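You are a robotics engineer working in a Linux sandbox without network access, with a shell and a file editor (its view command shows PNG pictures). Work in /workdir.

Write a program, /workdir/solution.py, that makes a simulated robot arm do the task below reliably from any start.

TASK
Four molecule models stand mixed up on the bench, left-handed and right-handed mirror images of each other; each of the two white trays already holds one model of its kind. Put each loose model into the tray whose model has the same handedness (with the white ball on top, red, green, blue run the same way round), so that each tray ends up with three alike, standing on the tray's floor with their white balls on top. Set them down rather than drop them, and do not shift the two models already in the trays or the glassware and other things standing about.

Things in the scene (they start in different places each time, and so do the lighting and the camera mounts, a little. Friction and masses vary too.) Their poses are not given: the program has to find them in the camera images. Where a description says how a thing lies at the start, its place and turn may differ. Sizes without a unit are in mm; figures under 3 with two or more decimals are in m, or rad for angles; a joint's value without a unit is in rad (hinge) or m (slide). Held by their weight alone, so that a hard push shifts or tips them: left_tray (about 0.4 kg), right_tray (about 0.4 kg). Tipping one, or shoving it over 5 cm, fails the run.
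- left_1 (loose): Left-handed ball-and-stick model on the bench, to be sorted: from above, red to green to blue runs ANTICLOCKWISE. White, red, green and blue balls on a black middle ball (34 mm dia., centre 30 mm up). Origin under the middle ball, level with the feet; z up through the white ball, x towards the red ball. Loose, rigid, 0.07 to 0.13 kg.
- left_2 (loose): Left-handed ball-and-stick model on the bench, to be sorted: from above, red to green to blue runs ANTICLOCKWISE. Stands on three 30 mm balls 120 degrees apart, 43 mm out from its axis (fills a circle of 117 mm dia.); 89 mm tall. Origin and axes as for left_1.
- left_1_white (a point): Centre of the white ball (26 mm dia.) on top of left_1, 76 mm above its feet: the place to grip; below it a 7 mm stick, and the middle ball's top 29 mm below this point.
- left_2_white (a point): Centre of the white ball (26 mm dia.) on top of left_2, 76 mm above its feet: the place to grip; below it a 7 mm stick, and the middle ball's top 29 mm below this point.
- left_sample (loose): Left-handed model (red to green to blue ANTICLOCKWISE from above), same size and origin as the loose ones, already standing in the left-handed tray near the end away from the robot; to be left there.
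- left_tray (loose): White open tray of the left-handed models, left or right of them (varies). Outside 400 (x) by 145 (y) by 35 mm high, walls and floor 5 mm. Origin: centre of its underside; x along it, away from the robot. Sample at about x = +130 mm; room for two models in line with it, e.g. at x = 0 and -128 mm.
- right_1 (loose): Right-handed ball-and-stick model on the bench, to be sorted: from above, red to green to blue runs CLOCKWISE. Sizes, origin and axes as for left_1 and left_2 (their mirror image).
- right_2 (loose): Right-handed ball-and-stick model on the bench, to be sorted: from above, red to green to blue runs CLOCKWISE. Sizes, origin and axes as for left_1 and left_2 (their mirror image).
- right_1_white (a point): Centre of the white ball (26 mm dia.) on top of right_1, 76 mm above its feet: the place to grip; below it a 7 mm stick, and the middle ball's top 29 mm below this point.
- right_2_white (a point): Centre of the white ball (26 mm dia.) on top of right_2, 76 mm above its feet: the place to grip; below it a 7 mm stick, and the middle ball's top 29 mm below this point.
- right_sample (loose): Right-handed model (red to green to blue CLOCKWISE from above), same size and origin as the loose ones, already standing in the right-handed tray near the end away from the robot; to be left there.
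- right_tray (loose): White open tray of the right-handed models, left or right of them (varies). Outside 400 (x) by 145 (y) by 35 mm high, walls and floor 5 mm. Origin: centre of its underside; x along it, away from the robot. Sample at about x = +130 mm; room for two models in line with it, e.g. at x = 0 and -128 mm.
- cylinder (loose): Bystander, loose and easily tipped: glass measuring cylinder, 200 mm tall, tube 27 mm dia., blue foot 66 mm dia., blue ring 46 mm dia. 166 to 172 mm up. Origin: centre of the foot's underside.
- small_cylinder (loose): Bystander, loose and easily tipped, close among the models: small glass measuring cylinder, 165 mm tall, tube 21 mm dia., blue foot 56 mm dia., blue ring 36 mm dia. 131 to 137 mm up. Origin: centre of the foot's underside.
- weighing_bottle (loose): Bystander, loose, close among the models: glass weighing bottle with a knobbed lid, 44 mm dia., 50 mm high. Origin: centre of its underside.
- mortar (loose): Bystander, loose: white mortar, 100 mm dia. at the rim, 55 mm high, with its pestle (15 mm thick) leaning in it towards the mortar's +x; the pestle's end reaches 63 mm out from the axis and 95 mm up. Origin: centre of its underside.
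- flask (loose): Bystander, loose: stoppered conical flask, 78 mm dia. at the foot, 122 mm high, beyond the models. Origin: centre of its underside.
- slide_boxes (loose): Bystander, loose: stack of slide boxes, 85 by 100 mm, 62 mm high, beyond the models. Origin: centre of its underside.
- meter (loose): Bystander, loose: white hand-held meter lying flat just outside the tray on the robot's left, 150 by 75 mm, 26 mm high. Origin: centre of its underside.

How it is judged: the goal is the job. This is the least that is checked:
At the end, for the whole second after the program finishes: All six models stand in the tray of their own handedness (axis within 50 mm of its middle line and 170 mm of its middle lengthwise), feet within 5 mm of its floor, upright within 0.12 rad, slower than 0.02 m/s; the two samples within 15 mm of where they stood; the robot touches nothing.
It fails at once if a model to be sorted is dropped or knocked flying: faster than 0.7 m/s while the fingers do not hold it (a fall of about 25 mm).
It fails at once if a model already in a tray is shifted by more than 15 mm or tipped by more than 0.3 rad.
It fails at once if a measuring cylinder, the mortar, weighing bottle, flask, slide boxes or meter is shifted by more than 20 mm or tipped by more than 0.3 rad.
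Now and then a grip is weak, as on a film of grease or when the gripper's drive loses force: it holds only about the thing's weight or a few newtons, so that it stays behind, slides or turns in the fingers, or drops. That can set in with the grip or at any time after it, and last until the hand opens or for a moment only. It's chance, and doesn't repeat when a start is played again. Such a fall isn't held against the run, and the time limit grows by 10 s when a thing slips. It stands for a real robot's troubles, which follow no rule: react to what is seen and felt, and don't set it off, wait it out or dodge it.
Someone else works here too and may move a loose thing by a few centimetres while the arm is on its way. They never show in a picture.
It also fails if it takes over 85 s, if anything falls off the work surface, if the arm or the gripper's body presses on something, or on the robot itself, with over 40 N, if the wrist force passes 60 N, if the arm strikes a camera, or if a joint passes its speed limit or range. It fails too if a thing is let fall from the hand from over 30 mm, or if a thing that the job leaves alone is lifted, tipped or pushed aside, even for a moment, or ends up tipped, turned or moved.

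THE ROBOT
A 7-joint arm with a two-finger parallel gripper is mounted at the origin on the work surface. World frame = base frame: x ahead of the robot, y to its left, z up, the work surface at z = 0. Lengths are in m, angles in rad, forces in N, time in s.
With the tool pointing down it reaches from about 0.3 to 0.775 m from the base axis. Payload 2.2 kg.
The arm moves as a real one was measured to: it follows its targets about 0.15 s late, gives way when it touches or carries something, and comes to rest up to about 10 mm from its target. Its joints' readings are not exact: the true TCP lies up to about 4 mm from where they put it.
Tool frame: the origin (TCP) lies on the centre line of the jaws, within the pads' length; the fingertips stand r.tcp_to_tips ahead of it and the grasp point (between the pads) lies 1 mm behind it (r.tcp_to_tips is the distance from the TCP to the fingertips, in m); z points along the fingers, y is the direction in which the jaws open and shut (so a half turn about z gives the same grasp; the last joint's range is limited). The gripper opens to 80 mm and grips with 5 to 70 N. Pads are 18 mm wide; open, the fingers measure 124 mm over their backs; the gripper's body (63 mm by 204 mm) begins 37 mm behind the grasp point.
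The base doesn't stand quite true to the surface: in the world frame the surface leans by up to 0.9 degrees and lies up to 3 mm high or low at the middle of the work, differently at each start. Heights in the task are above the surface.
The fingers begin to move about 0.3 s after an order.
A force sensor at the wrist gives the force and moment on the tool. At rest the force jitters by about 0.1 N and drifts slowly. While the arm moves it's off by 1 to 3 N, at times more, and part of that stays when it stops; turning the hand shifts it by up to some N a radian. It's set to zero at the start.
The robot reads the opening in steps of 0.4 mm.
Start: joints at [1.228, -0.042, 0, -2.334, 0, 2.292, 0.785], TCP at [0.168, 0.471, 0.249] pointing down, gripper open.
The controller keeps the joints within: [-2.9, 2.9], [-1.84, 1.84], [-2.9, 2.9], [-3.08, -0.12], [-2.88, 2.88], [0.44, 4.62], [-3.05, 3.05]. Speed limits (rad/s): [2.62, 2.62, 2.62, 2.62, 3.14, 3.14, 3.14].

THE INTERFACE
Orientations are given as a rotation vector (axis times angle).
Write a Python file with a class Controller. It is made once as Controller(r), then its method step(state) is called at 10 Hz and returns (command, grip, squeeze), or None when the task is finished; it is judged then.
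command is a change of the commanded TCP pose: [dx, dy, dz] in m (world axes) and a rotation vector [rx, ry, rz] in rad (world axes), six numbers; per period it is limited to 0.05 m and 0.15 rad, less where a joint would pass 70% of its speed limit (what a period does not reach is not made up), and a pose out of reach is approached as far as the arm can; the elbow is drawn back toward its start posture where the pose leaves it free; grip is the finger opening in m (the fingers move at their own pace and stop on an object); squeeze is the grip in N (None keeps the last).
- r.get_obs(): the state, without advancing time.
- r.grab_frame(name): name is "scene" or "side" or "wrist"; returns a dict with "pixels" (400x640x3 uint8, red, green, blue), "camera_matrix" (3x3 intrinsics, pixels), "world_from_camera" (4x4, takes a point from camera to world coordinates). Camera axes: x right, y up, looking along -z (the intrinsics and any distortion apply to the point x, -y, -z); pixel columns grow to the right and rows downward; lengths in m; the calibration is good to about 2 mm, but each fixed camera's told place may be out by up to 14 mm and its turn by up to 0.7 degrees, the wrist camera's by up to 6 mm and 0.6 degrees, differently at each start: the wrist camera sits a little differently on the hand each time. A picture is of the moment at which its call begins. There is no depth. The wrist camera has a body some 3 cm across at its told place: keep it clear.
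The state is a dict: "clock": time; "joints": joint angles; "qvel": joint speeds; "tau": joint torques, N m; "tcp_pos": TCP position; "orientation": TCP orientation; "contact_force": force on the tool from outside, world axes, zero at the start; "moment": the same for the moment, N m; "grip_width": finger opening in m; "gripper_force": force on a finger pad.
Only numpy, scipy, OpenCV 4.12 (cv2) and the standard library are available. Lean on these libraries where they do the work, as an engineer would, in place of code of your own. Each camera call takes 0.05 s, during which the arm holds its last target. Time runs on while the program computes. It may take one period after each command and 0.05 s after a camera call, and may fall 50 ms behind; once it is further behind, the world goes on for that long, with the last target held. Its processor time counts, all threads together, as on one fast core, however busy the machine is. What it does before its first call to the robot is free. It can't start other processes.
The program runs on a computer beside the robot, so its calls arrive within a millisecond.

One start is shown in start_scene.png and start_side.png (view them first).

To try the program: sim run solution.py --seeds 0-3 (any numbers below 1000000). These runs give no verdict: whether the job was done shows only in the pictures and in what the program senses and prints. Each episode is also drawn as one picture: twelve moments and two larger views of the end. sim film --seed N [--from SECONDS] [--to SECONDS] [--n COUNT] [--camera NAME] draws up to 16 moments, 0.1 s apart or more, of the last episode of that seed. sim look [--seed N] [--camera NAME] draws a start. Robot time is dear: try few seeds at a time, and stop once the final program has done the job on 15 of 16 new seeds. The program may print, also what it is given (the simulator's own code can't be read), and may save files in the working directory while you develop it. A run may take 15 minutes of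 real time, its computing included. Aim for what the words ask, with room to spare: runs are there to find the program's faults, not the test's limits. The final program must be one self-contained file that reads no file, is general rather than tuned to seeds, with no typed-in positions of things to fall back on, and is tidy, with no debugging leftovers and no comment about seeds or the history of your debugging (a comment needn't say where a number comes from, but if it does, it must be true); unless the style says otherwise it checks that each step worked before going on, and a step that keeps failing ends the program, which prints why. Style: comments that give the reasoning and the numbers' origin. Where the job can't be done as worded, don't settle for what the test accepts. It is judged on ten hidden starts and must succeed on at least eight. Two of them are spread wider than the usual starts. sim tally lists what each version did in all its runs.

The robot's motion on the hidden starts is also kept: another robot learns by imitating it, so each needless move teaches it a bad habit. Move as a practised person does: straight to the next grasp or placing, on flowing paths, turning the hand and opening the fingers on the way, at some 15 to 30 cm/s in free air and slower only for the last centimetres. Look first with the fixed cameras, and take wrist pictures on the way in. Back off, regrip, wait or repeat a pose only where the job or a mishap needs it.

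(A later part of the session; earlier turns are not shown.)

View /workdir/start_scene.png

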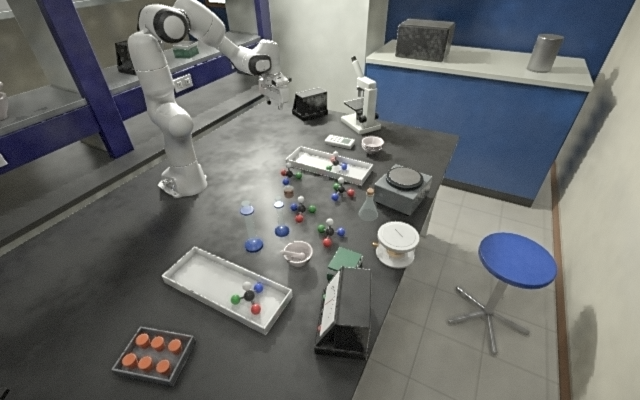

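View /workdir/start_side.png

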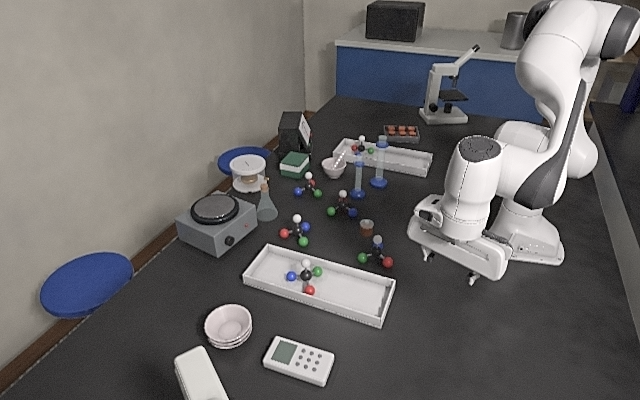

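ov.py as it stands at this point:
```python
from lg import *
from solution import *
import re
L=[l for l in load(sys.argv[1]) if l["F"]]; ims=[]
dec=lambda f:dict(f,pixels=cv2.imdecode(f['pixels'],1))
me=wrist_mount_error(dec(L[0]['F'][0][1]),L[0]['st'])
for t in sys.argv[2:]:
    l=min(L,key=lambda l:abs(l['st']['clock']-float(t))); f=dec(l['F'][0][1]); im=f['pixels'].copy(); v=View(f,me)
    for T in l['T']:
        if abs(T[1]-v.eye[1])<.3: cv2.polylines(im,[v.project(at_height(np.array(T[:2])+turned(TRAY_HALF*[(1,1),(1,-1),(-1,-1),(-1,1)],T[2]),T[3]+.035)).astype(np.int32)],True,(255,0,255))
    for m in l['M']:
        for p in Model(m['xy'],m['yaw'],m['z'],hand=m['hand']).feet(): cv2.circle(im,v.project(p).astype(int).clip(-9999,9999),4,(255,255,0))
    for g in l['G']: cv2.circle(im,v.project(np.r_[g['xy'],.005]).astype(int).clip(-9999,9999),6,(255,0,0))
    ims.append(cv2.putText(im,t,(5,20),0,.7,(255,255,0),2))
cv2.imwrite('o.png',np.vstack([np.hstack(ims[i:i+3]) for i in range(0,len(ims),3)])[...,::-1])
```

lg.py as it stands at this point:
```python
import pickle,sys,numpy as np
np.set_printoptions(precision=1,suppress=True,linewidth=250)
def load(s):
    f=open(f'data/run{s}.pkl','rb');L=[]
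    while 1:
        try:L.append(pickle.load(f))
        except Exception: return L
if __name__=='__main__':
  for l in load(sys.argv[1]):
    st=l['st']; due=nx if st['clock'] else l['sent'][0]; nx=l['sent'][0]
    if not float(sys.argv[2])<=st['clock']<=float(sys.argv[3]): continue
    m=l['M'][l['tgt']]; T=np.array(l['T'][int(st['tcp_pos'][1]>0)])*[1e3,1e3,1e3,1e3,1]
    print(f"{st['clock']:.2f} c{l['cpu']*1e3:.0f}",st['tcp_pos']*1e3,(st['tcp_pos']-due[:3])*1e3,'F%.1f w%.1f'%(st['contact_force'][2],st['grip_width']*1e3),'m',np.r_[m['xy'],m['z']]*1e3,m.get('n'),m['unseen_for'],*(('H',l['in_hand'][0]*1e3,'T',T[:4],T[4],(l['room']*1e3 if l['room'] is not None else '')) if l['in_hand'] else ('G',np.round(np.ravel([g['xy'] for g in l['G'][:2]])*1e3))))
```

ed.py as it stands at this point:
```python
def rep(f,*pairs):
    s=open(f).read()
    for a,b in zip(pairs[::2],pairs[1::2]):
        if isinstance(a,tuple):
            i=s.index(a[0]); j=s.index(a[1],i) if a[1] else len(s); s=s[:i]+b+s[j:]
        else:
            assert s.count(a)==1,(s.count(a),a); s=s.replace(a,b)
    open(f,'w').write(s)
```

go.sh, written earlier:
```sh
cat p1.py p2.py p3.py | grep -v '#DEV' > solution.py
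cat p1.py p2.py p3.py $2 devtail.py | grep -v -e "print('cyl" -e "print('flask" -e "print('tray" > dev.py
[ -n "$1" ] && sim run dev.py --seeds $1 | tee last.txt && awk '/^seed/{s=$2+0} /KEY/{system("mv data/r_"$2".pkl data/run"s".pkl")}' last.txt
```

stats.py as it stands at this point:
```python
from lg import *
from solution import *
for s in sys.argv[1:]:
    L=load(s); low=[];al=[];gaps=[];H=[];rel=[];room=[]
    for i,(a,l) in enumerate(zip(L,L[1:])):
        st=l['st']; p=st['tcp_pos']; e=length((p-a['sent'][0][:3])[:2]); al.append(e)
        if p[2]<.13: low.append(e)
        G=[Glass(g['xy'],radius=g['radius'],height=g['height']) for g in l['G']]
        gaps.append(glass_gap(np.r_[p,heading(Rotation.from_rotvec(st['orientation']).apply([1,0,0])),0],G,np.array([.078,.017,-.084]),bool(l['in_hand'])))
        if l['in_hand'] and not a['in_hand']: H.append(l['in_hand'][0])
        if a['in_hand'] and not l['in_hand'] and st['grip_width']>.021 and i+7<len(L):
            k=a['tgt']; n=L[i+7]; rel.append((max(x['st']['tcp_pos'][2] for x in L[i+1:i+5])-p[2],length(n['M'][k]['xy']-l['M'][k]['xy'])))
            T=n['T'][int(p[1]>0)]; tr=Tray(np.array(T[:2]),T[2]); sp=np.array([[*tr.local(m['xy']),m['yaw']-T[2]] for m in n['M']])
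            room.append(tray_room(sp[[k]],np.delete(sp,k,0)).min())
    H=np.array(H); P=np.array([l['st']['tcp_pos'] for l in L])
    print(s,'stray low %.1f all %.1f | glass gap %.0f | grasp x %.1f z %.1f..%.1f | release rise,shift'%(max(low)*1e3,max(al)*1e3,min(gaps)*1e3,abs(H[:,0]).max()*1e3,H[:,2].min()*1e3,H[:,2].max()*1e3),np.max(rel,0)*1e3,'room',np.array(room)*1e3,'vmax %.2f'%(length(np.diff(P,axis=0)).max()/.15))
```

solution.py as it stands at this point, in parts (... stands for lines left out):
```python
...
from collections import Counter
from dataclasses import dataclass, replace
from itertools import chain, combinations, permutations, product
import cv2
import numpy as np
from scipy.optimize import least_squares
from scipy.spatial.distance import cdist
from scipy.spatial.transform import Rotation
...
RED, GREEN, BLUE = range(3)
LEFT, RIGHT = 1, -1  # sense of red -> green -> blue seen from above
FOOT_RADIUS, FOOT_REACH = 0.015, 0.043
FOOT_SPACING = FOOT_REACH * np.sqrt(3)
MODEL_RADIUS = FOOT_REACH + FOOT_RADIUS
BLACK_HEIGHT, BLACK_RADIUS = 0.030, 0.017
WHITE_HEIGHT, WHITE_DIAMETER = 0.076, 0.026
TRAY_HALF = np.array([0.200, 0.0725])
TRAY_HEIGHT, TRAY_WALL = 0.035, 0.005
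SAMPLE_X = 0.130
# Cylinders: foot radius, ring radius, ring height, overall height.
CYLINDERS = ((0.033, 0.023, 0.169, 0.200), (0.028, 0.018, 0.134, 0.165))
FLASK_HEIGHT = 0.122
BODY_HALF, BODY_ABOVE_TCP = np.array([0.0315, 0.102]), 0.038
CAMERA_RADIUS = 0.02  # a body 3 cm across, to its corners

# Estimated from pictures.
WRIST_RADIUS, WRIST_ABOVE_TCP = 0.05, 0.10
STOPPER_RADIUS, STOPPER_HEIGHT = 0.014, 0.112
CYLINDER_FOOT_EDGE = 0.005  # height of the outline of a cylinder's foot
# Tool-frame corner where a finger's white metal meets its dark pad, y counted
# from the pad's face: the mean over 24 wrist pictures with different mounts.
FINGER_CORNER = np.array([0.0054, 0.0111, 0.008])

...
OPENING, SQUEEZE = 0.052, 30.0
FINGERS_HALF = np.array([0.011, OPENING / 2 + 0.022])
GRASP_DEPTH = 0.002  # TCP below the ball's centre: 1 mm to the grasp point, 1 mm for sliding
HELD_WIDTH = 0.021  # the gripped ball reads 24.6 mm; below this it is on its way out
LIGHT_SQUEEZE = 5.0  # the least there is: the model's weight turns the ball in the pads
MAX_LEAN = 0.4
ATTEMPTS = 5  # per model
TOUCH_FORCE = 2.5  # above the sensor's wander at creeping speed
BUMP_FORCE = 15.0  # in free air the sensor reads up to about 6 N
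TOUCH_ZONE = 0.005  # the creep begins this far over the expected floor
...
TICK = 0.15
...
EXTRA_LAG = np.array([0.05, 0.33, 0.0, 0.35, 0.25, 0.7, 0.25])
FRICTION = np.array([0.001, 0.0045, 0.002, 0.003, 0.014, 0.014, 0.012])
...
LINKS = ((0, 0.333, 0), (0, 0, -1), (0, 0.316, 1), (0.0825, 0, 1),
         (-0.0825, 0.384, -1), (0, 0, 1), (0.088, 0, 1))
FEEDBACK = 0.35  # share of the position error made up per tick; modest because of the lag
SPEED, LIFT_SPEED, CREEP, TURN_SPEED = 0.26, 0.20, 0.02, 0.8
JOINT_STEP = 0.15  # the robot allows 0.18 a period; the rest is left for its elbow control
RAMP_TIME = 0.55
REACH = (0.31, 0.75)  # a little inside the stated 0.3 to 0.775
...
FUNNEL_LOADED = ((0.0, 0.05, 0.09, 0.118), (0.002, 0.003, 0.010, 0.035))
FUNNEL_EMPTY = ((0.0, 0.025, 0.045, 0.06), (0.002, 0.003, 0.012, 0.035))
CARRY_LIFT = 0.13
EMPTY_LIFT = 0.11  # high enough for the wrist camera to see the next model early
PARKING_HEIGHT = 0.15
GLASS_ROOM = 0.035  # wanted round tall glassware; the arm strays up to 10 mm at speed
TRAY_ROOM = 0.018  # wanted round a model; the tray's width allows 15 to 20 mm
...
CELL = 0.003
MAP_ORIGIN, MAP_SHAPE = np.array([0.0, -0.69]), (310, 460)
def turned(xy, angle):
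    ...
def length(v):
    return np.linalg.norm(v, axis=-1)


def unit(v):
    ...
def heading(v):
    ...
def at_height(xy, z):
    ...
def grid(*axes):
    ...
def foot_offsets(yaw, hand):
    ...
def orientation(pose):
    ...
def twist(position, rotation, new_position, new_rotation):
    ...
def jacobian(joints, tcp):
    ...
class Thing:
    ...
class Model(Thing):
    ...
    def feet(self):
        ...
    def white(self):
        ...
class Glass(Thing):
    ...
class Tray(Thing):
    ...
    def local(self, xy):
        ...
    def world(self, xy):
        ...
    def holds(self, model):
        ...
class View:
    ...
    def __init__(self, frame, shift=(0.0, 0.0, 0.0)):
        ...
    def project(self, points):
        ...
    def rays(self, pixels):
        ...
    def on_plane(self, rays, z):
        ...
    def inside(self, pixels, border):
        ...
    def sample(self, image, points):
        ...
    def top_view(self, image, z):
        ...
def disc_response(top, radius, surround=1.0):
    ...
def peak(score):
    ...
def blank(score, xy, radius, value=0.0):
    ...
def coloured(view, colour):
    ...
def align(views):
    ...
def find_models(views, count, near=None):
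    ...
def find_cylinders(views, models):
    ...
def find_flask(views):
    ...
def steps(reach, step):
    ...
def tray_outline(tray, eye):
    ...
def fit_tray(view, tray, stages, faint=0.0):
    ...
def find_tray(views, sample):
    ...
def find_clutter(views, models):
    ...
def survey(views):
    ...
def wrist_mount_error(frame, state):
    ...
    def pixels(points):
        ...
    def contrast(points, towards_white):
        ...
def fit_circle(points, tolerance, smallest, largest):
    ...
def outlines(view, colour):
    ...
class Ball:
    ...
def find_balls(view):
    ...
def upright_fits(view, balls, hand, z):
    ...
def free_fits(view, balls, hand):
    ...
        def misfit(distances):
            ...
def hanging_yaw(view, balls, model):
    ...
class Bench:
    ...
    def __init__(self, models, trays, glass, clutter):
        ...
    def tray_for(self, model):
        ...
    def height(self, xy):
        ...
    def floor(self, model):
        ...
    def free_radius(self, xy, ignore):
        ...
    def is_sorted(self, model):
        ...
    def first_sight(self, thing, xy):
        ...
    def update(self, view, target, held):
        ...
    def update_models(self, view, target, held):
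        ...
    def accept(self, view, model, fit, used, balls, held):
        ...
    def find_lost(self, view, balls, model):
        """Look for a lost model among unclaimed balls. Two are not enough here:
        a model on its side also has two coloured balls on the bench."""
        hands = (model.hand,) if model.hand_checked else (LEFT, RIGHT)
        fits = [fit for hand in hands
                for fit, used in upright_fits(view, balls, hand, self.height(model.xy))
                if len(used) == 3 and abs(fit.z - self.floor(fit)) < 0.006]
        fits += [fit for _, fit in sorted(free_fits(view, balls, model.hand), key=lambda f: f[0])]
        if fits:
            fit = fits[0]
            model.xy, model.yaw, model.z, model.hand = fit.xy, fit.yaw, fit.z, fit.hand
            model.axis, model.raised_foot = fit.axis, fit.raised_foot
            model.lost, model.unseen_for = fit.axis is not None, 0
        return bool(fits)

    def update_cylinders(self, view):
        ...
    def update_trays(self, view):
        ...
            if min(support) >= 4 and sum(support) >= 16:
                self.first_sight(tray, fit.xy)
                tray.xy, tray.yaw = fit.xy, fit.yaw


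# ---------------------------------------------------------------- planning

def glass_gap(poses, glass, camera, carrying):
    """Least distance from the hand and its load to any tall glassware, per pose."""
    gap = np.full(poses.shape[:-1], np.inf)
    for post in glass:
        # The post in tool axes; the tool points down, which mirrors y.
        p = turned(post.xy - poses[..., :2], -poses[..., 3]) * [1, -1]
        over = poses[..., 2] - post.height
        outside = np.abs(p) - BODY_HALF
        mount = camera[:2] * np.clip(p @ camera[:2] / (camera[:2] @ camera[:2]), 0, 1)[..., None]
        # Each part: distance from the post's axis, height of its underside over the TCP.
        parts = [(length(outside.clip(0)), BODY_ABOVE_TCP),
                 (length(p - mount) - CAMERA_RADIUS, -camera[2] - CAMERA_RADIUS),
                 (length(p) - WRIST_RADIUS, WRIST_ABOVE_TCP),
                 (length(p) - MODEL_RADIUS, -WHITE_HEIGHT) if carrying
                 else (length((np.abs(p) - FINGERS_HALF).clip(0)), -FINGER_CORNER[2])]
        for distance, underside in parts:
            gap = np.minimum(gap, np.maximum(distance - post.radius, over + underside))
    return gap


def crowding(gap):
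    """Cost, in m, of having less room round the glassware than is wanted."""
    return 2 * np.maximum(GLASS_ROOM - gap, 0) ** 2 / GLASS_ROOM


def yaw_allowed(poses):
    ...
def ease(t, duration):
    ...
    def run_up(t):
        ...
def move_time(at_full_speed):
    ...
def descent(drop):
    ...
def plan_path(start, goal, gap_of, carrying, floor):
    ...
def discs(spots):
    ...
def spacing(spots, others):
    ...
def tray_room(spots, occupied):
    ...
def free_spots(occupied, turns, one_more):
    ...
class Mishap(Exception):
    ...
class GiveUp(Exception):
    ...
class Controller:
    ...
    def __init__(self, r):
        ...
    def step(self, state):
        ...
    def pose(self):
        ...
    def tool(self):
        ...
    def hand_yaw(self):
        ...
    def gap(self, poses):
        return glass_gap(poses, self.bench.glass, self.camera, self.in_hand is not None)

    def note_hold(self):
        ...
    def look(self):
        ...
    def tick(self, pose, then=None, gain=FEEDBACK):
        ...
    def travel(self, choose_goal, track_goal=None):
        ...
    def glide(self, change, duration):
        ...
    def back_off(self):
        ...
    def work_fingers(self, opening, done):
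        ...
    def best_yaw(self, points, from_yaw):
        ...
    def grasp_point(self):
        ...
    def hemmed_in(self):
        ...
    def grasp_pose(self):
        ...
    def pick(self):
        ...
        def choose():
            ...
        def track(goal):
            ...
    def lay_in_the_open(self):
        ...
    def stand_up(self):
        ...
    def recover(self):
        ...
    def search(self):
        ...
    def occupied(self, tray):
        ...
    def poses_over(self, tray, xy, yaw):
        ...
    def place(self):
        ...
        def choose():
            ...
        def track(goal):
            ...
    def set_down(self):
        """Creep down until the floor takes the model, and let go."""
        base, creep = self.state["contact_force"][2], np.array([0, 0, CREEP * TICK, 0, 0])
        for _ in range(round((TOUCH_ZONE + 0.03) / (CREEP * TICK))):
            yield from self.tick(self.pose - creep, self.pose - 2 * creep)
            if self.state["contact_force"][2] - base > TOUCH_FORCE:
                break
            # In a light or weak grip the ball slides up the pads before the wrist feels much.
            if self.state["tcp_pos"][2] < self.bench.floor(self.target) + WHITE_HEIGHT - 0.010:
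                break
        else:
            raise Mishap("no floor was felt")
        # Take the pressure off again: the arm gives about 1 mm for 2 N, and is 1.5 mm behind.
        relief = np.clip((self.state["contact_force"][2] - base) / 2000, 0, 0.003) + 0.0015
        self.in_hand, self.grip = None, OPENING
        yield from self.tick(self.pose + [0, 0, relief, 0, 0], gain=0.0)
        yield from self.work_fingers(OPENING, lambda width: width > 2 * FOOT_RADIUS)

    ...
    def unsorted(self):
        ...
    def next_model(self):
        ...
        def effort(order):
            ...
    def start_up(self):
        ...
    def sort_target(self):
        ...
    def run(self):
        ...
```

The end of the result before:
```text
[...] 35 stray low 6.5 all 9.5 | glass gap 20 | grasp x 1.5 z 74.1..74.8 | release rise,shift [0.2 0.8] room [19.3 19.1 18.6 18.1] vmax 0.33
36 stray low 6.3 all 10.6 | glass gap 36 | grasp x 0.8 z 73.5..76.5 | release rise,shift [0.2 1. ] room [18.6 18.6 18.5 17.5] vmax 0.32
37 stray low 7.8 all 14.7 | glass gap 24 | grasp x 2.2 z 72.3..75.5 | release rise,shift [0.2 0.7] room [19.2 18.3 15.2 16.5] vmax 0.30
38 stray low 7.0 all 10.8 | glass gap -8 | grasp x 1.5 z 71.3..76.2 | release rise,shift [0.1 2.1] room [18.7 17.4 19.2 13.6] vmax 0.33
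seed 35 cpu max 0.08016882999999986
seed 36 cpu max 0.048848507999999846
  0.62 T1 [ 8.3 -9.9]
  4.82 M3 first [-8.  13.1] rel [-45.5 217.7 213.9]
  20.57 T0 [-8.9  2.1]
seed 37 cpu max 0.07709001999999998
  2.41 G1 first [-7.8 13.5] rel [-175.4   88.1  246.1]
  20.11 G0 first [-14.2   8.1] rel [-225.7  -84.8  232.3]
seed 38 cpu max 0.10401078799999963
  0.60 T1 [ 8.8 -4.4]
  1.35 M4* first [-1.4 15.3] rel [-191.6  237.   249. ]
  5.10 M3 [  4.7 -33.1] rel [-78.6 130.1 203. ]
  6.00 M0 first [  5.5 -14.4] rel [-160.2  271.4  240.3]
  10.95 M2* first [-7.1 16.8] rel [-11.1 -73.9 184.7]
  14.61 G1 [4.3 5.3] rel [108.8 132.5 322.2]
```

```bash
cd /workdir; python3 ov.py 38 19.7 20.2 21.6 22.3 22.45 22.6; python3 - <<'E'
from lg import *
for s in (37,38):
    L=load(s); i=int(np.argmax([np.linalg.norm(l['st']['contact_force']) for l in L]))
    for l in L[i-7:i+3]: st=l['st']; print(s,'%.2f'%st['clock'],st['tcp_pos']*1e3,round(l['sent'][0][2]*1e3,1),st['contact_force'],round(st['grip_width']*1e3,1),l['in_hand'] and l['in_hand'][0]*1e3)
for s in (35,36,37,38):
    L=load(s)
    for i,(a,l) in enumerate(zip(L,L[1:])):
        if a['in_hand'] and not l['in_hand']: print(s,np.array([x['st']['tcp_pos'][2] for x in L[i-5:i+1]])*1e3,round(l['st']['contact_force'][2],1))
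E
python3 lg.py 38 21.5 23 | cut -c1-110
```

View /workdir/o.png

```text
37 7.36 [ 465.8 -378.7  112.8] 105.0 [-0.5  1.2 -1. ] 24.6 [-1.   2.  72.3]
37 7.51 [ 466.1 -380.4  103.9] 96.1 [ 0.1  0.4 -1.5] 24.6 [-1.2  1.8 72.3]
37 7.66 [ 467.1 -381.4   99.7] 90.4 [-0.3 -0.7 -0.4] 24.6 [-1.4  1.7 72.3]
37 7.81 [ 468.  -381.4   95.9] 89.0 [ 0.5 -0.  -1.2] 24.6 [-1.6  1.6 72.3]
37 7.96 [ 467.9 -380.6   92.8] 86.0 [ 0.1  0.1 -0.7] 24.6 [-1.7  1.7 72.3]
37 8.11 [ 468.6 -381.    88.8] 83.0 [ 1.1  0.8 -0.4] 24.6 [-1.8  1.6 72.3]
37 8.26 [ 469.1 -381.6   87.7] 80.0 [-3.1  3.1 11.7] 24.6 None
37 8.41 [ 469.1 -381.6   87.7] 84.5 [-3.3  3.4 12.5] 24.6 None
37 8.56 [ 469.  -381.6   87.8] 84.5 [0.4 1.4 6.6] 24.6 None
37 8.71 [ 468.6 -381.2   86.8] 84.5 [-0.3 -0.  -0. ] 31.0 None
38 7.20 [ 455.2 -398.5  145.2] 128.6 [ 0.9  1.2 -1.4] 24.6 [ 0.4  3.  71.3]
38 7.35 [ 456.5 -396.   121.4] 111.7 [-0.4  0.2 -1.4] 24.6 [ 0.4  3.  71.3]
38 7.50 [ 458.5 -395.9  109.3] 100.5 [ 0.5 -0.3 -0.5] 24.6 [ 0.5  2.9 71.3]
38 7.65 [ 459.2 -397.3  103.2] 93.2 [-0.3  0.2 -1. ] 24.6 [ 0.5  2.8 71.3]
38 7.80 [ 459.8 -398.1   98.2] 88.9 [ 0.4 -0.1 -0.3] 24.6 [ 0.5  2.7 71.3]
38 7.95 [ 460.1 -398.    93.5] 88.9 [ 0.8  0.1 -0.6] 24.6 [ 0.4  2.6 71.3]
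38 8.10 [ 459.7 -397.2   91.3] 85.9 [ 0.3  0.1 -0.6] 24.6 [ 0.3  2.6 71.3]
38 8.25 [ 460.1 -397.5   87.9] 82.9 [-0.4  3.2 12.7] 24.6 None
38 8.40 [ 461.1 -397.5   87.5] 87.4 [-1.2  2.5  9.5] 24.6 None
38 8.55 [ 460.3 -398.4   87.9] 87.4 [0.1 0.9 4.2] 24.6 None
35 [109.2 102.4  98.5  94.9  93.1  89.9] 5.5
35 [117.1 108.9 104.6 100.5  97.9  94.4] 2.5
35 [115.9 102.2  97.1  93.9  90.8  86.7] 5.1
35 [106.4 100.2  96.6  93.   90.8  87.3] 3.6
36 [111.6 105.8 101.6  97.7  95.7  92.7] 11.2
36 [116.  106.5 101.6  97.9  95.2  91.3] 9.9
36 [113.3 104.7  99.5  96.2  95.2  93. ] 5.8
36 [113.1 106.3 102.2  99.6  96.1  90.9] 3.9
37 [112.8 103.9  99.7  95.9  92.8  88.8] 11.7
37 [120.  109.3 104.3 100.   96.7  92.9] 4.2
37 [115.7 103.   96.5  92.1  88.6  84.7] 5.3
37 [101.   94.9  91.1  90.1  87.1  81. ] 3.7
38 [121.4 109.3 103.2  98.2  93.5  91.3] 12.7
38 [97.3 92.6 90.9 88.2 82.6 80.3] 4.4
38 [122.  110.7 104.8 100.3  96.3  92. ] 4.5
38 [98.5 93.9 90.6 89.2 86.6 80.9] 10.8
21.51 c22 [525.3 -34.8  80. ] [ 0.1 -0.1  1.1] F0.0 w31.4 m [525.4 -35.    4.3] 3 0 G [676. 108. 567. -89.]
21.66 c59 [525.4 -34.8  79.9] [ 0.2 -0.1  1. ] F0.8 w24.6 m [527.7 -35.1   3.6] 3 0 H [-1.5  2.7 76.2] T [ 488
21.81 c20 [525.4 -34.8  79.8] [ 0.2 -0.1  0.9] F1.6 w24.6 m [527.5 -34.6   4. ] 3 0 H [-1.1  2.6 75.8] T [ 488
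21.96 c21 [525.4 -34.8  79.9] [ 0.2 -0.1 -0.8] F-0.2 w24.6 m [527.4 -34.8   3.9] 3 0 H [-1.2  2.3 76. ] T [ 48
22.11 c21 [527.1 -34.4  84.7] [ 1.9  0.3 -6.8] F-1.9 w24.6 m [529.2 -33.8   9.2] 3 0 H [-0.5  2.3 75.6] T [ 48
22.26 c20 [528.8 -33.1 105. ] [ 3.6  1.8 -9.3] F-3.1 w24.6 m [530.6 -31.6  30.1] 3 0 H [ 0.   2.  74.9] T [ 48
22.41 c20 [529.2 -31.7 139.9] [ 4.5  3.7 -3.8] F-1.4 w24.6 m [531.  -29.6  65.1] 3 0 H [ 0.2  1.8 74.8] T [ 48
22.56 c14 [520.4 -37.3 175.5] [4.  3.3 2.1] F-0.6 w24.6 m [522.3 -35.2 100.7] 3 0 H [ 0.   2.  74.8] T [ 488.2
22.71 c20 [498.2 -54.5 203.4] [3.5 0.2 0.9] F-0.7 w24.6 m [500.  -52.6 128.9] 3 0 H [ 0.2  2.3 74.5] T [ 488.2
22.86 c18 [468.6 -79.4 222.1] [ 3.5 -2.5 -2.6] F-1.1 w24.6 m [470.  -78.2 147.6] 3 0 H [ 0.2  2.1 74.5] T [ 48
```

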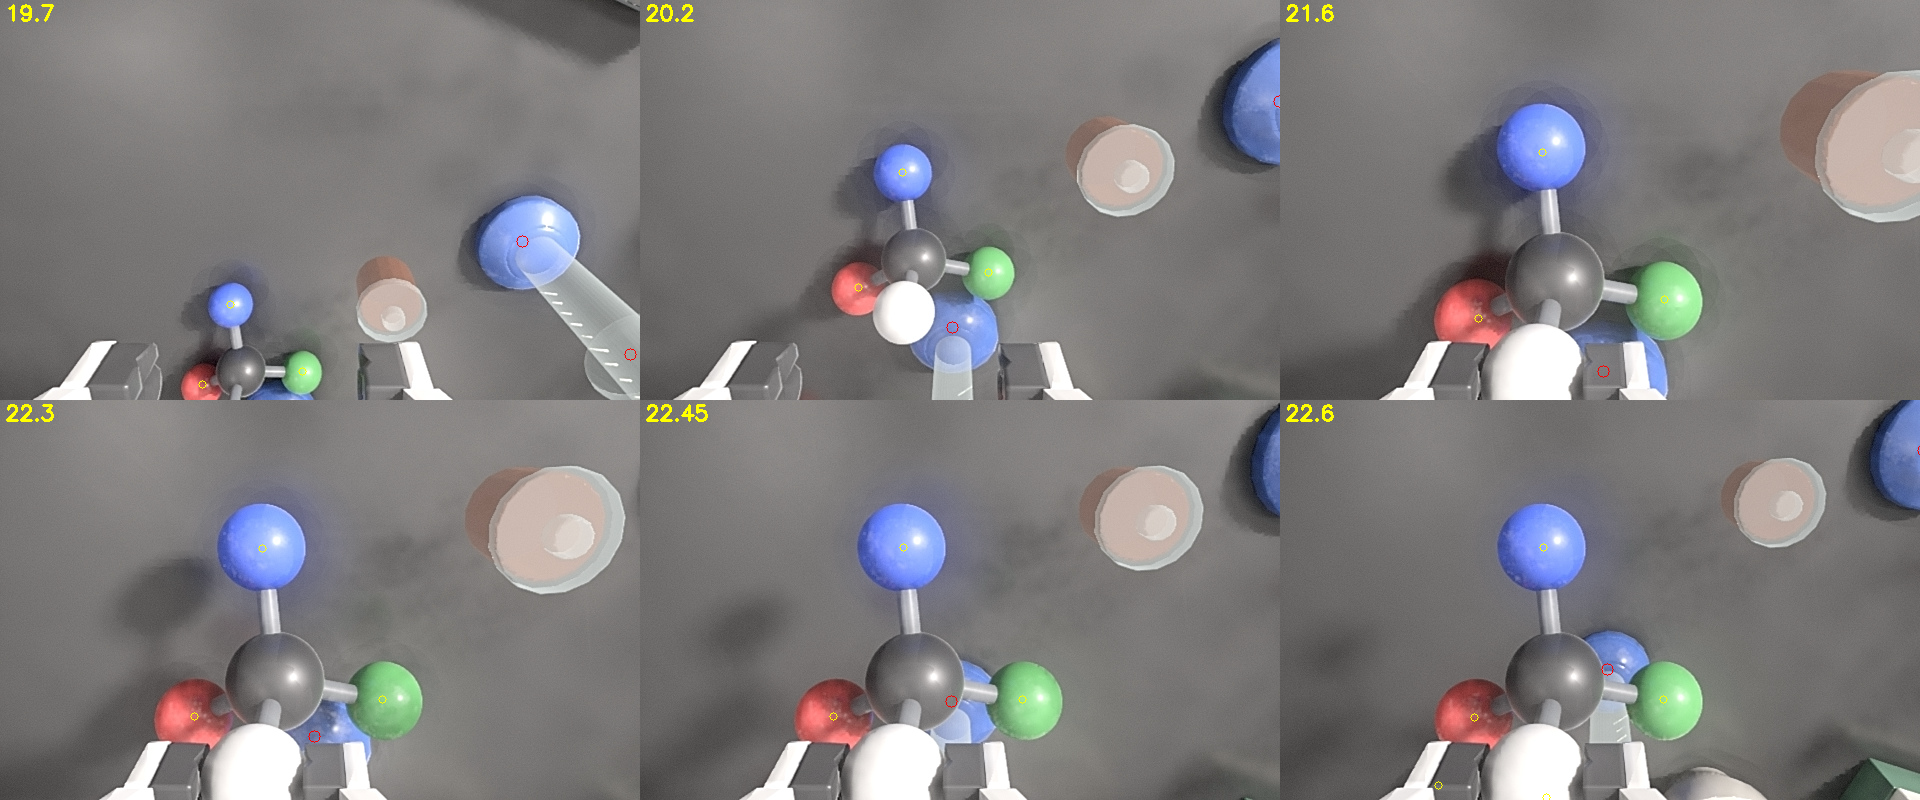

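```bash
cd /workdir; python3 - <<'E'
from ed import rep
rep('p2.py',("def glass_gap","def crowding"),'''def glass_gap(poses, glass, camera, load):
    """Least distance from the hand and its load to any tall glassware, per pose.
    The load is a list of discs (centre, radius), placed as for a yaw of zero."""
    gap = np.full(poses.shape[:-1], np.inf)
    lens = camera[:2] * [1, -1]  # the tool points down, which mirrors y
    for post in glass:
        p = turned(post.xy - poses[..., :2], -poses[..., 3])
        bracket = lens * np.clip(p @ lens / (lens @ lens), 0, 1)[..., None]
        # Each part: distance from the post's axis, height of its underside over the TCP.
        parts = [(length((np.abs(p) - BODY_HALF).clip(0)), BODY_ABOVE_TCP),
                 (length(p - bracket) - CAMERA_RADIUS, -camera[2] - CAMERA_RADIUS),
                 (length(p) - WRIST_RADIUS, WRIST_ABOVE_TCP),
                 (length((np.abs(p) - FINGERS_HALF).clip(0)), -FINGER_CORNER[2])]
        parts += [(length(p - centre) - radius, -WHITE_HEIGHT) for centre, radius in load]
        over = poses[..., 2] - post.height
        for distance, underside in parts:
            gap = np.minimum(gap, np.maximum(distance - post.radius, over + underside))
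    return gap


''','''            model.axis, model.raised_foot = fit.axis, fit.raised_foot
            model.lost, model.unseen_for = fit.axis is not None, 0''','''            model.lost = fit.axis is not None and fit.axis[2] < np.cos(0.15)  # less is noise
            model.axis = fit.axis if model.lost else None
            model.raised_foot, model.unseen_for = fit.raised_foot, 0''')
rep('p1.py',"    return np.linalg.norm(v, axis=-1)",'    return np.sqrt(np.einsum("...i,...i", v, v))  # quicker than norm on many short vectors',
"WRIST_RADIUS, WRIST_ABOVE_TCP = 0.05, 0.10","# The wrist's 50 mm count as 41: it stays above the rings, beside tubes 9 mm slimmer.\nWRIST_RADIUS, WRIST_ABOVE_TCP = 0.041, 0.10")
rep('p3.py',"        return glass_gap(poses, self.bench.glass, self.camera, self.in_hand is not None)\n",'''        load = []
        if self.in_hand and self.by_foot:
            load = [(np.zeros(2), MODEL_RADIUS)]
        elif self.in_hand:
            # Foot by foot, since a cylinder may stand between two of them.
            load = [(foot, FOOT_RADIUS) for foot in foot_offsets(self.in_hand[1], LEFT)]
            load.append((np.zeros(2), FOOT_REACH - FOOT_RADIUS))
        return glass_gap(poses, self.bench.glass, self.camera, load)
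''',"self.pose - 2 * creep)","self.pose - 2 * creep, FEEDBACK / 2)")
rep('stats.py',"bool(l['in_hand'])","[(f,.015) for f in foot_offsets(l['in_hand'][1],1)] if l['in_hand'] else []")
E
bash go.sh; wc -l solution.py; awk 'length>105{print FILENAME":"NR": "length}' solution.py; sed -n '1,100p' solution.py
```

```bash
cd /workdir; grep -v '#DEV' p3.py
```

```text
1350 solution.py
"""Sort four ball-and-stick models into the trays of their own handedness.

The two fixed cameras give a first map, good to a centimetre or two. The wrist
camera, calibrated against the fingertips, sharpens that map while the arm
travels and notices things that have been moved. Each model is gripped from
above by its white ball, carried over the low clutter and round or over the
tall glassware, and lowered until the wrist feels the tray's floor.

Units are m, rad, N and s. A hand pose is (x, y, z, yaw, lean): yaw is the
heading of the tool's x axis, the side that carries the wrist camera, and lean
tips the hand from upright towards that side (only for a model that has fallen).
"""
from collections import Counter
from dataclasses import dataclass, replace
from itertools import chain, combinations, permutations, product

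import cv2
import numpy as np
from scipy.optimize import least_squares
from scipy.spatial.distance import cdist
from scipy.spatial.transform import Rotation

cv2.setNumThreads(1)  # processor time is charged for all threads together

# Sizes from the task description.
RED, GREEN, BLUE = range(3)
LEFT, RIGHT = 1, -1  # sense of red -> green -> blue seen from above
FOOT_RADIUS, FOOT_REACH = 0.015, 0.043
FOOT_SPACING = FOOT_REACH * np.sqrt(3)
MODEL_RADIUS = FOOT_REACH + FOOT_RADIUS
BLACK_HEIGHT, BLACK_RADIUS = 0.030, 0.017
WHITE_HEIGHT, WHITE_DIAMETER = 0.076, 0.026
TRAY_HALF = np.array([0.200, 0.0725])
TRAY_HEIGHT, TRAY_WALL = 0.035, 0.005
SAMPLE_X = 0.130
# Cylinders: foot radius, ring radius, ring height, overall height.
CYLINDERS = ((0.033, 0.023, 0.169, 0.200), (0.028, 0.018, 0.134, 0.165))
FLASK_HEIGHT = 0.122
BODY_HALF, BODY_ABOVE_TCP = np.array([0.0315, 0.102]), 0.038
CAMERA_RADIUS = 0.02  # a body 3 cm across, to its corners

# Estimated from pictures.
# The wrist's 50 mm count as 41: it stays above the rings, beside tubes 9 mm slimmer.
WRIST_RADIUS, WRIST_ABOVE_TCP = 0.041, 0.10
STOPPER_RADIUS, STOPPER_HEIGHT = 0.014, 0.112
CYLINDER_FOOT_EDGE = 0.005  # height of the outline of a cylinder's foot
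# Tool-frame corner where a finger's white metal meets its dark pad, y counted
# from the pad's face: the mean over 24 wrist pictures with different mounts.
FINGER_CORNER = np.array([0.0054, 0.0111, 0.008])

# Gripping. The opening leaves 13 mm either side of the white ball, yet keeps
# the fingers (22 mm thick each) inside the circle that the model fills.
OPENING, SQUEEZE = 0.052, 30.0
FINGERS_HALF = np.array([0.011, OPENING / 2 + 0.022])
GRASP_DEPTH = 0.002  # TCP below the ball's centre: 1 mm to the grasp point, 1 mm for sliding
HELD_WIDTH = 0.021  # the gripped ball reads 24.6 mm; below this it is on its way out
LIGHT_SQUEEZE = 5.0  # the least there is: the model's weight turns the ball in the pads
MAX_LEAN = 0.4
ATTEMPTS = 5  # per model
TOUCH_FORCE = 2.5  # above the sensor's wander at creeping speed
BUMP_FORCE = 15.0  # in free air the sensor reads up to about 6 N
TOUCH_ZONE = 0.005  # the creep begins this far over the expected floor

# Motion. A tick is one control period plus one wrist picture.
TICK = 0.15
# Per joint, rounded from a fit to logged motion: lag beyond one tick (in ticks)
# and the angle by which friction holds it back.
EXTRA_LAG = np.array([0.05, 0.33, 0.0, 0.35, 0.25, 0.7, 0.25])
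FRICTION = np.array([0.001, 0.0045, 0.002, 0.003, 0.014, 0.014, 0.012])
# The Franka arm's modified Denavit-Hartenberg table: a, d, alpha in quarter turns.
LINKS = ((0, 0.333, 0), (0, 0, -1), (0, 0.316, 1), (0.0825, 0, 1),
         (-0.0825, 0.384, -1), (0, 0, 1), (0.088, 0, 1))
FEEDBACK = 0.35  # share of the position error made up per tick; modest because of the lag
SPEED, LIFT_SPEED, CREEP, TURN_SPEED = 0.26, 0.20, 0.02, 0.8
JOINT_STEP = 0.15  # the robot allows 0.18 a period; the rest is left for its elbow control
RAMP_TIME = 0.55
REACH = (0.31, 0.75)  # a little inside the stated 0.3 to 0.775

# Clearances. The mortar, the bottle and the boxes are not mapped: nothing of
# theirs, nor a model, is higher than the pestle's 95 mm, and below that the
# hand only moves within a funnel over the place it leaves or makes for.
# A funnel is (lift above gripping height, leeway sideways); above it all is free.
FUNNEL_LOADED = ((0.0, 0.05, 0.09, 0.118), (0.002, 0.003, 0.010, 0.035))
FUNNEL_EMPTY = ((0.0, 0.025, 0.045, 0.06), (0.002, 0.003, 0.012, 0.035))
CARRY_LIFT = 0.13
EMPTY_LIFT = 0.11  # high enough for the wrist camera to see the next model early
PARKING_HEIGHT = 0.15
GLASS_ROOM = 0.035  # wanted round tall glassware; the arm strays up to 10 mm at speed
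TRAY_ROOM = 0.018  # wanted round a model; the tray's width allows 15 to 20 mm

# Top-view raster for the fixed cameras. It covers all the arm can reach ahead
# of it, at about the size of one of their pixels on the bench.
CELL = 0.003
MAP_ORIGIN, MAP_SHAPE = np.array([0.0, -0.69]), (310, 460)


# ---------------------------------------------------------------- geometry

def turned(xy, angle):
    """Plane vectors (..., 2) turned anticlockwise; broadcasts over angle."""
```

```text

# ----------------------------------------------------------------- control

class Mishap(Exception):
    """A step did not work; the model has to be found and taken again."""


class GiveUp(Exception):
    """The job cannot be finished."""


class Controller:
    """The job is written as generators that yield one command per tick."""

    def __init__(self, r):
        self.robot = r
        self.state = None
        self.bench = None
        self.camera = None  # the wrist camera's place in the tool frame
        self.mount_error = np.zeros(3)
        self.sent = None  # the last two poses asked for, newest last
        self.lead = self.trim = self.bias = np.zeros(6)
        self.grip, self.squeeze = OPENING, SQUEEZE
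        self.target = None  # the model being fetched or carried
        self.by_foot = False  # whether it is taken by a coloured ball
        self.in_hand = None  # its origin in the tool frame and its yaw less the hand's
        self.view, self.spare_balls = None, []
        self.script = self.run()

    def step(self, state):
        self.state = state
        return next(self.script, None)

    # -- sensing and moving

    @property
    def pose(self):
        return self.sent[1]

    def tool(self):
        return Rotation.from_rotvec(self.state["orientation"])

    def hand_yaw(self):
        return heading(self.tool().apply([1, 0, 0]))

    def gap(self, poses):
        load = []
        if self.in_hand and self.by_foot:
            load = [(np.zeros(2), MODEL_RADIUS)]
        elif self.in_hand:
            # Foot by foot, since a cylinder may stand between two of them.
            load = [(foot, FOOT_RADIUS) for foot in foot_offsets(self.in_hand[1], LEFT)]
            load.append((np.zeros(2), FOOT_REACH - FOOT_RADIUS))
        return glass_gap(poses, self.bench.glass, self.camera, load)

    def note_hold(self):
        model = self.target
        origin = self.tool().inv().apply(np.r_[model.xy, model.z] - self.state["tcp_pos"])
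        self.in_hand = origin, model.yaw - self.hand_yaw()

    def look(self):
        """Take a wrist picture into the map."""
        view = self.view = View(self.robot.grab_frame("wrist"), self.mount_error)
        # The fingers and a held model must not be taken for a tray's edges.
        backs = FINGER_CORNER + [0, self.state["grip_width"] / 2 + 0.022, 0]
        (left, top), (right, _) = view.project(
            self.state["tcp_pos"] + self.tool().apply([backs * [1, -1, 1], backs])).astype(int)
        view.brightness[top - 15:, max(left, 0):right] = np.nan
        held = self.target if self.in_hand else None
        if held:
            origin = self.state["tcp_pos"] + self.tool().apply(self.in_hand[0])
            held.xy, held.z, held.yaw = origin[:2], origin[2], self.hand_yaw() + self.in_hand[1]
            for ball in (*held.feet(), origin + [0, 0, BLACK_HEIGHT]):
                radius = view.K[0, 0] * 1.3 * BLACK_RADIUS / length(ball - view.eye)
                cv2.circle(view.brightness, view.project(ball).astype(int), int(radius), np.nan, -1)
        self.spare_balls = self.bench.update(view, self.target, held)
        if held:
            self.note_hold()

    def tick(self, pose, then=None, gain=FEEDBACK):
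        """Command the next pose (`then` is the one after it, if any) and take a picture.

        Left alone, the joints' friction and unequal lags take the hand up to
        10 mm off its path. A lead makes up for them, so that the hand is due
        one tick behind its targets, and a trim takes out the error that is left.
        """
        due, last, new, later = ((p[:3], orientation(p))
                                 for p in (*self.sent, pose, pose if then is None else then))
        move = twist(*last, *new)
        arm = jacobian(self.state["joints"], self.state["tcp_pos"])
        to_joints = np.linalg.pinv(arm, rcond=0.02)
        lead = arm @ (EXTRA_LAG * (to_joints @ twist(*new, *later))
                      + FRICTION * np.tanh(to_joints @ move / 0.004))
        error = twist(self.state["tcp_pos"], self.tool(), *due)
        # The trim's slow mean is a lasting offset; the rest is stale some 10 cm further on.
        self.bias = self.bias + 0.1 * (self.trim - self.bias)
        trim = self.bias + (self.trim - self.bias) * np.exp(-length(move[:3]) / 0.1) + gain * error
        command = move + lead - self.lead + trim - self.trim
        # What exceeds the robot's limits per period is carried over to the next tick.
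        allowed = command / max(1, length(command[:3]) / 0.05, length(command[3:]) / 0.15,
                                np.abs(to_joints @ command).max() / JOINT_STEP)
        self.sent, self.lead, self.trim = (self.pose, pose.copy()), lead + allowed - command, trim
        yield allowed, self.grip, self.squeeze
        if self.in_hand and self.state["grip_width"] < HELD_WIDTH:
            raise Mishap("it slipped out of the fingers")
        self.look()

    def travel(self, choose_goal, track_goal=None):
        """Move to the pose from choose_goal(), following track_goal(goal) as the
        pictures come in. Plans anew if the path cannot safely be bent to suit."""
        for _ in range(6):
            goal = choose_goal()
            path = plan_path(self.pose, goal, self.gap, self.in_hand is not None,
                             self.bench.height((self.pose[:2] + goal[:2]) / 2))
            if path is None:
                raise Mishap("there is no clear path")
            least_gap = min(0.5 * GLASS_ROOM, self.gap(path).min() - 0.005)
            while True:
                yield from self.tick(*path[:2])
                path = path[1:]
                if length(self.state["contact_force"]) > BUMP_FORCE:
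                    yield from self.back_off()
                    if not self.in_hand:
                        raise Mishap("the hand ran into something")
                    break
                if not len(path):
                    return
                shift = track_goal(path[-1]) - path[-1] if track_goal else np.zeros_like(goal)
                # The shift is worked in before the fingers come down beside the ball.
                ticks = np.clip(np.sum(path[:, 2] > path[-1, 2] + 0.025), 1, 5)
                path = path + np.outer(np.minimum(np.arange(1, len(path) + 1) / ticks, 1), shift)
                if length(shift[:2]) > 0.012 * ticks or self.gap(path).min() < least_gap:
                    break
        raise Mishap("the goal keeps moving")

    def glide(self, change, duration):
        """A short straight move where there is nothing to steer round."""
        times = np.arange(1, np.ceil(duration / TICK) + 1) * TICK
        path = self.pose + np.outer(ease(times, duration), change)
        for i in range(len(path)):
            yield from self.tick(*path[i:i + 2])

    def back_off(self):
        """Stop pushing, then rise clear."""
        yield from self.tick(np.r_[self.state["tcp_pos"], self.pose[3:]], gain=0.0)
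        yield from self.glide([0, 0, 0.05, 0, 0], 0.75)

    def work_fingers(self, opening, done):
        """Hold still, without trimming against the contact, until done(width)."""
        self.grip = opening
        for _ in range(10):
            if done(self.state["grip_width"]):
                return
            yield from self.tick(self.pose, gain=0.0)
        raise Mishap("the fingers stopped short")

    # -- picking

    def best_yaw(self, points, from_yaw):
        """Of the poses at points(yaws), the one clear of the glass with the least
        turning. A half turn is worth it once the gap is down to about 15 mm."""
        yaws = from_yaw + steps(5.5, 0.05)
        poses = np.column_stack([np.broadcast_to(points(yaws), (len(yaws), 3)), yaws, 0 * yaws])
        cost = crowding(self.gap(poses)) + 0.007 * np.abs(yaws - from_yaw)
        return poses[np.argmin(np.where(yaw_allowed(poses), cost, np.inf))]

    def grasp_point(self):
        model = self.target
        point = (model.raised_foot if self.by_foot else model.white()) - [0, 0, GRASP_DEPTH]
        # For a white ball lying on the bench: keep the fingertips off it.
        point[2] = max(point[2], self.bench.floor(model) + 0.015)
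        return point

    def hemmed_in(self):
        """Whether the target lies so that the hand, coming down for its white ball,
        could meet a tray or the low clutter that it normally stays above."""
        model = self.target
        if model.axis is None or model.white()[2] > model.raised_foot[2]:
            return False
        # The body's footprint, 15 mm further out for the lean.
        body = grid(steps(BODY_HALF[0], 0.015) + 0.015, steps(BODY_HALF[1], 0.015))
        footprint = model.white()[:2] + turned(body, heading(model.axis))
        return self.bench.free_radius(footprint, model).min() < 0.01

    def grasp_pose(self):
        axis = self.target.axis
        if axis is None or self.by_foot:
            return self.best_yaw(lambda yaws: self.grasp_point(), self.pose[3])
        # The jaws go square to the plane of the tilt, so that the model can swing
        # upright between them. The hand leans the model's way, enough for its body
        # to clear the raised foot; the camera goes on the high side if it can.
        lean = min(np.arccos(axis[2]), MAX_LEAN)
        poses = np.array([[*self.grasp_point(), heading(axis) + k * np.pi, lean * (-1.0) ** k]
                          for k in range(-2, 3)])
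        cost = crowding(self.gap(poses)) + 0.03 * poses[:, 4]
        return poses[np.argmin(np.where(yaw_allowed(poses), cost, np.inf))]

    def pick(self):
        model = self.target
        self.by_foot = self.hemmed_in()
        diameter = 2 * FOOT_RADIUS if self.by_foot else WHITE_DIAMETER

        def choose():
            pose = self.grasp_pose()
            if self.gap(pose) < 0.003:
                raise Mishap("the glassware leaves no room for the hand")
            return pose

        def track(goal):
            closing_in = 0.01 < self.pose[2] - goal[2] < 0.06 and length(self.pose[:2] - goal[:2]) < 0.02
            if closing_in and model.unseen_for > 2:
                raise Mishap("it is not where it was")
            return np.r_[self.grasp_point(), goal[3:]]

        yield from self.travel(choose, track)
        for _ in range(8):
            miss = self.grasp_point() - self.state["tcp_pos"]
            if length(miss[:2]) > 0.012 or length(self.state["contact_force"]) > BUMP_FORCE:
                yield from self.back_off()
                raise Mishap("the fingers did not come down beside the ball")
            if length(miss[:2]) < 0.0035 and abs(miss[2]) < 0.010:
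                break
            yield from self.tick(np.r_[self.grasp_point(), self.pose[3:]])
        # The pads reach the ball after four ticks; the arm settles meanwhile.
        self.grip = 0.0
        self.squeeze = SQUEEZE if model.axis is None or self.by_foot else LIGHT_SQUEEZE
        for _ in range(3):
            yield from self.tick(self.pose)
        yield from self.work_fingers(0.0, lambda width: width < diameter + 0.002)
        if self.state["grip_width"] < HELD_WIDTH:
            raise Mishap("the fingers missed the ball")
        self.note_hold()

    def lay_in_the_open(self):
        """Carry a fallen model to the nearest stretch of bench that is bare
        for 15 cm all round, as far as the hand reaches when it takes the white ball."""
        spots = grid(np.arange(0.1, REACH[1], 0.02), steps(0.5, 0.02))
        spots = spots[(length(spots) > REACH[0] + 0.05) & (length(spots) < REACH[1] - 0.1)]
        room = np.minimum(self.bench.free_radius(spots, self.target), 0.15)
        spot = spots[np.argmax(room - 0.03 * length(spots - self.pose[:2]))]
        # The model is a regular tetrahedron: any top ball is about as high as the white one.
        point = np.r_[spot, self.bench.height(spot) + WHITE_HEIGHT + 2 * TOUCH_ZONE]
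        yield from self.travel(lambda: self.best_yaw(lambda yaws: point, self.pose[3]))
        yield from self.set_down()

    def stand_up(self):
        """Draw a fallen model's white ball up over its middle. In the light
        grip the model swings down until it hangs feet first."""
        model = self.target
        standing = self.bench.floor(model) + WHITE_HEIGHT
        hanging = np.r_[model.xy, max(standing, self.pose[2]) + 0.04, self.pose[3], 0.0]
        yield from self.glide(hanging - self.pose, 1.8)
        for _ in range(3):
            yield from self.tick(self.pose)
        model.xy, model.z = self.state["tcp_pos"][:2], self.state["tcp_pos"][2] - WHITE_HEIGHT
        yaw = hanging_yaw(self.view, self.spare_balls, model)
        if yaw is None:
            raise Mishap("it does not hang upright")
        model.yaw, model.axis, model.lost = yaw, None, False
        self.squeeze = SQUEEZE
        self.note_hold()

    def recover(self):
        """Open the hand and find the target again, whichever way up it is."""
        model = self.target
        if self.in_hand and self.state["grip_width"] >= HELD_WIDTH:
            raise GiveUp("the model in the hand cannot be brought to its tray")
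        # One that stayed behind is still standing; one that fell may have tumbled.
        model.lost = model.lost or model.unseen_for > 0 or model.z > self.bench.floor(model) + 0.012
        self.in_hand, self.grip = None, OPENING
        yield from self.tick(self.pose)
        if model.lost or model.unseen_for > 0:
            yield from self.search()
        yield from self.work_fingers(OPENING, lambda width: width > OPENING - 0.02)

    def search(self):
        """Look from nearly overhead, where no ball hides another, then more widely."""
        self.target.lost, site = True, self.target.xy
        for z, ahead in ((0.22, 0.04), (0.33, 0.03), (0.33, -0.06), (0.33, 0.13)):
            yield from self.travel(lambda: self.best_yaw(
                lambda yaws: at_height(site - turned([ahead, 0], yaws), z), self.pose[3]))
            if self.bench.find_lost(self.view, self.spare_balls, self.target):
                return
        raise GiveUp("a model is nowhere to be seen")

    # -- placing

    def occupied(self, tray):
        return np.array([[*tray.local(m.xy), m.yaw - tray.yaw] for m in self.bench.models
                         if m is tray.sample or m is not self.target and tray.holds(m)])

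    def poses_over(self, tray, xy, yaw):
        """Hand poses that hold the model just over the tray's floor at xy."""
        origin, xy = self.in_hand[0], tray.world(xy)
        z = self.bench.height(xy.mean(0)) + TRAY_WALL + origin[2] + TOUCH_ZONE
        return np.column_stack([at_height(xy - turned(origin[:2] * [1, -1], yaw), z), yaw, 0 * yaw])

    def place(self):
        model, tray = self.target, self.bench.tray_for(self.target)
        one_more = any(m.hand == model.hand and m is not model for m in self.unsorted())
        spot = reserved = None

        def choose():
            nonlocal spot, reserved
            now = self.pose[3]
            unturned = now + self.in_hand[1] - tray.yaw
            spots, room, others = free_spots(
                self.occupied(tray), unturned + np.radians(np.arange(-60, 60, 10)), one_more)
            if not len(spots):
                raise GiveUp("there is no room left in the tray")
            # A third of a turn more or less gives the same footprint.
            poses = np.array([self.poses_over(tray, spots[:, :2], now + spots[:, 2] - unturned + third)
                              for third in np.radians([0, -120, 120])])
            # Room comes first; spare room between models, turning and travel break ties.
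            spare = np.minimum(spacing(spots, self.occupied(tray)).min(1), 2 * TRAY_ROOM)
            cost = (-np.minimum(room, TRAY_ROOM) + 0.5 * crowding(self.gap(poses)) - 0.03 * spare
                    + 0.004 * np.abs(poses[..., 3] - now)
                    + 0.005 * length(poses[..., :2] - self.pose[:2]))
            third, i = np.unravel_index(np.argmin(np.where(yaw_allowed(poses), cost, np.inf)),
                                        cost.shape)
            spot, reserved = spots[i], others[[i]] if one_more else np.empty((0, 3))
            return poses[third, i]

        def track(goal):
            """Keep the model in the middle of its room as the tray is seen better."""
            nonlocal spot
            shifts = grid(steps(0.004, 0.001), steps(0.003, 0.001), [0.0])
            room = tray_room(spot + shifts, np.vstack([self.occupied(tray), reserved]))
            yaw = goal[3:4]
            if self.pose[2] - goal[2] > TRAY_HEIGHT:
                shortfall = (np.maximum(TRAY_ROOM + 0.005 - room, 0) ** 2).sum(1)
                spot = spot + shifts[np.argmin(shortfall + 0.002 * length(shifts))]
                # Make up for any turn of the model in the fingers.
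                turn = np.angle(np.exp(3j * (tray.yaw + spot[2] - self.in_hand[1] - yaw))) / 3
                yaw = yaw + np.clip(turn, -0.1, 0.1)
            return self.poses_over(tray, spot[None, :2], yaw)[0]

        yield from self.travel(choose, track)
        yield from self.set_down()
        if model.unseen_for > 2 or not self.bench.is_sorted(model):
            raise Mishap("it is not seen to stand on the tray's floor")

    def set_down(self):
        """Creep down until the floor takes the model, and let go."""
        base, creep = self.state["contact_force"][2], np.array([0, 0, CREEP * TICK, 0, 0])
        for _ in range(round((TOUCH_ZONE + 0.03) / (CREEP * TICK))):
            yield from self.tick(self.pose - creep, self.pose - 2 * creep, FEEDBACK / 2)
            if self.state["contact_force"][2] - base > TOUCH_FORCE:
                break
            # In a light or weak grip the ball slides up the pads before the wrist feels much.
            if self.state["tcp_pos"][2] < self.bench.floor(self.target) + WHITE_HEIGHT - 0.010:
                break
        else:
            raise Mishap("no floor was felt")
        # Take the pressure off again: the arm gives about 1 mm for 2 N, and is 1.5 mm behind.
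        relief = np.clip((self.state["contact_force"][2] - base) / 2000, 0, 0.003) + 0.0015
        self.in_hand, self.grip = None, OPENING
        yield from self.tick(self.pose + [0, 0, relief, 0, 0], gain=0.0)
        yield from self.work_fingers(OPENING, lambda width: width > 2 * FOOT_RADIUS)

    # -- the job

    def unsorted(self):
        samples = [tray.sample for tray in self.bench.trays]
        return [m for m in self.bench.models if m not in samples and not self.bench.is_sorted(m)]

    def next_model(self):
        """The first model of the round trip with the least travel and turning."""
        def effort(order):
            stops, yaws = [self.pose[:2]], [self.pose[3]]
            for model in order:
                stops += [model.xy, self.bench.tray_for(model).xy]
                yaws.append(self.best_yaw(lambda _: model.white(), yaws[-1])[3])
            legs = length(np.diff(stops, axis=0))
            # A radian counts as 10 cm. Short carries go first: they clear the way.
            return legs.sum() + 0.1 * np.abs(np.diff(yaws)).sum() + 0.05 * legs[1]

        if self.target in self.unsorted():  # after a mishap the hand is already there
            return self.target
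        return min(permutations(self.unsorted()), key=effort)[0]

    def start_up(self):
        frame = self.robot.grab_frame("wrist")
        self.mount_error = wrist_mount_error(frame, self.state)
        self.camera = self.tool().inv().apply(
            np.asarray(frame["world_from_camera"])[:3, 3] - self.state["tcp_pos"])
        self.sent = (np.r_[self.state["tcp_pos"], self.hand_yaw(), 0.0],) * 2
        for _ in range(3):
            found = survey([View(self.robot.grab_frame(name)) for name in ("scene", "side")])
            if found:
                self.bench = Bench(*found)
                return
        raise GiveUp("the fixed cameras do not show six models, two trays and two cylinders")

    def sort_target(self):
        yield from self.pick()
        if self.by_foot:
            yield from self.lay_in_the_open()
            yield from self.recover()
            if self.hemmed_in():
                raise Mishap("it still lies too close to other things")
            yield from self.pick()
        if self.target.axis is not None:
            yield from self.stand_up()
        yield from self.place()

    def run(self):
        try:
            self.start_up()
            failures = Counter()
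            while self.unsorted():
                self.target = self.next_model()
                try:
                    yield from self.sort_target()
                except Mishap as mishap:
                    print(f"{self.state['clock']:.1f} s, trouble with a model: {mishap}")
                    failures[self.target] += 1
                    if failures[self.target] == ATTEMPTS:
                        raise GiveUp(f"{ATTEMPTS} attempts at one model failed")
                    yield from self.recover()
                if not self.unsorted():
                    # The pictures on the way up are the last check of the tray.
                    yield from self.glide([0, 0, max(PARKING_HEIGHT - self.pose[2], 0), 0, 0], 0.9)
            print("All models stand in their trays.")
        except (GiveUp, Mishap) as reason:
            print("Stopped:", reason)
```

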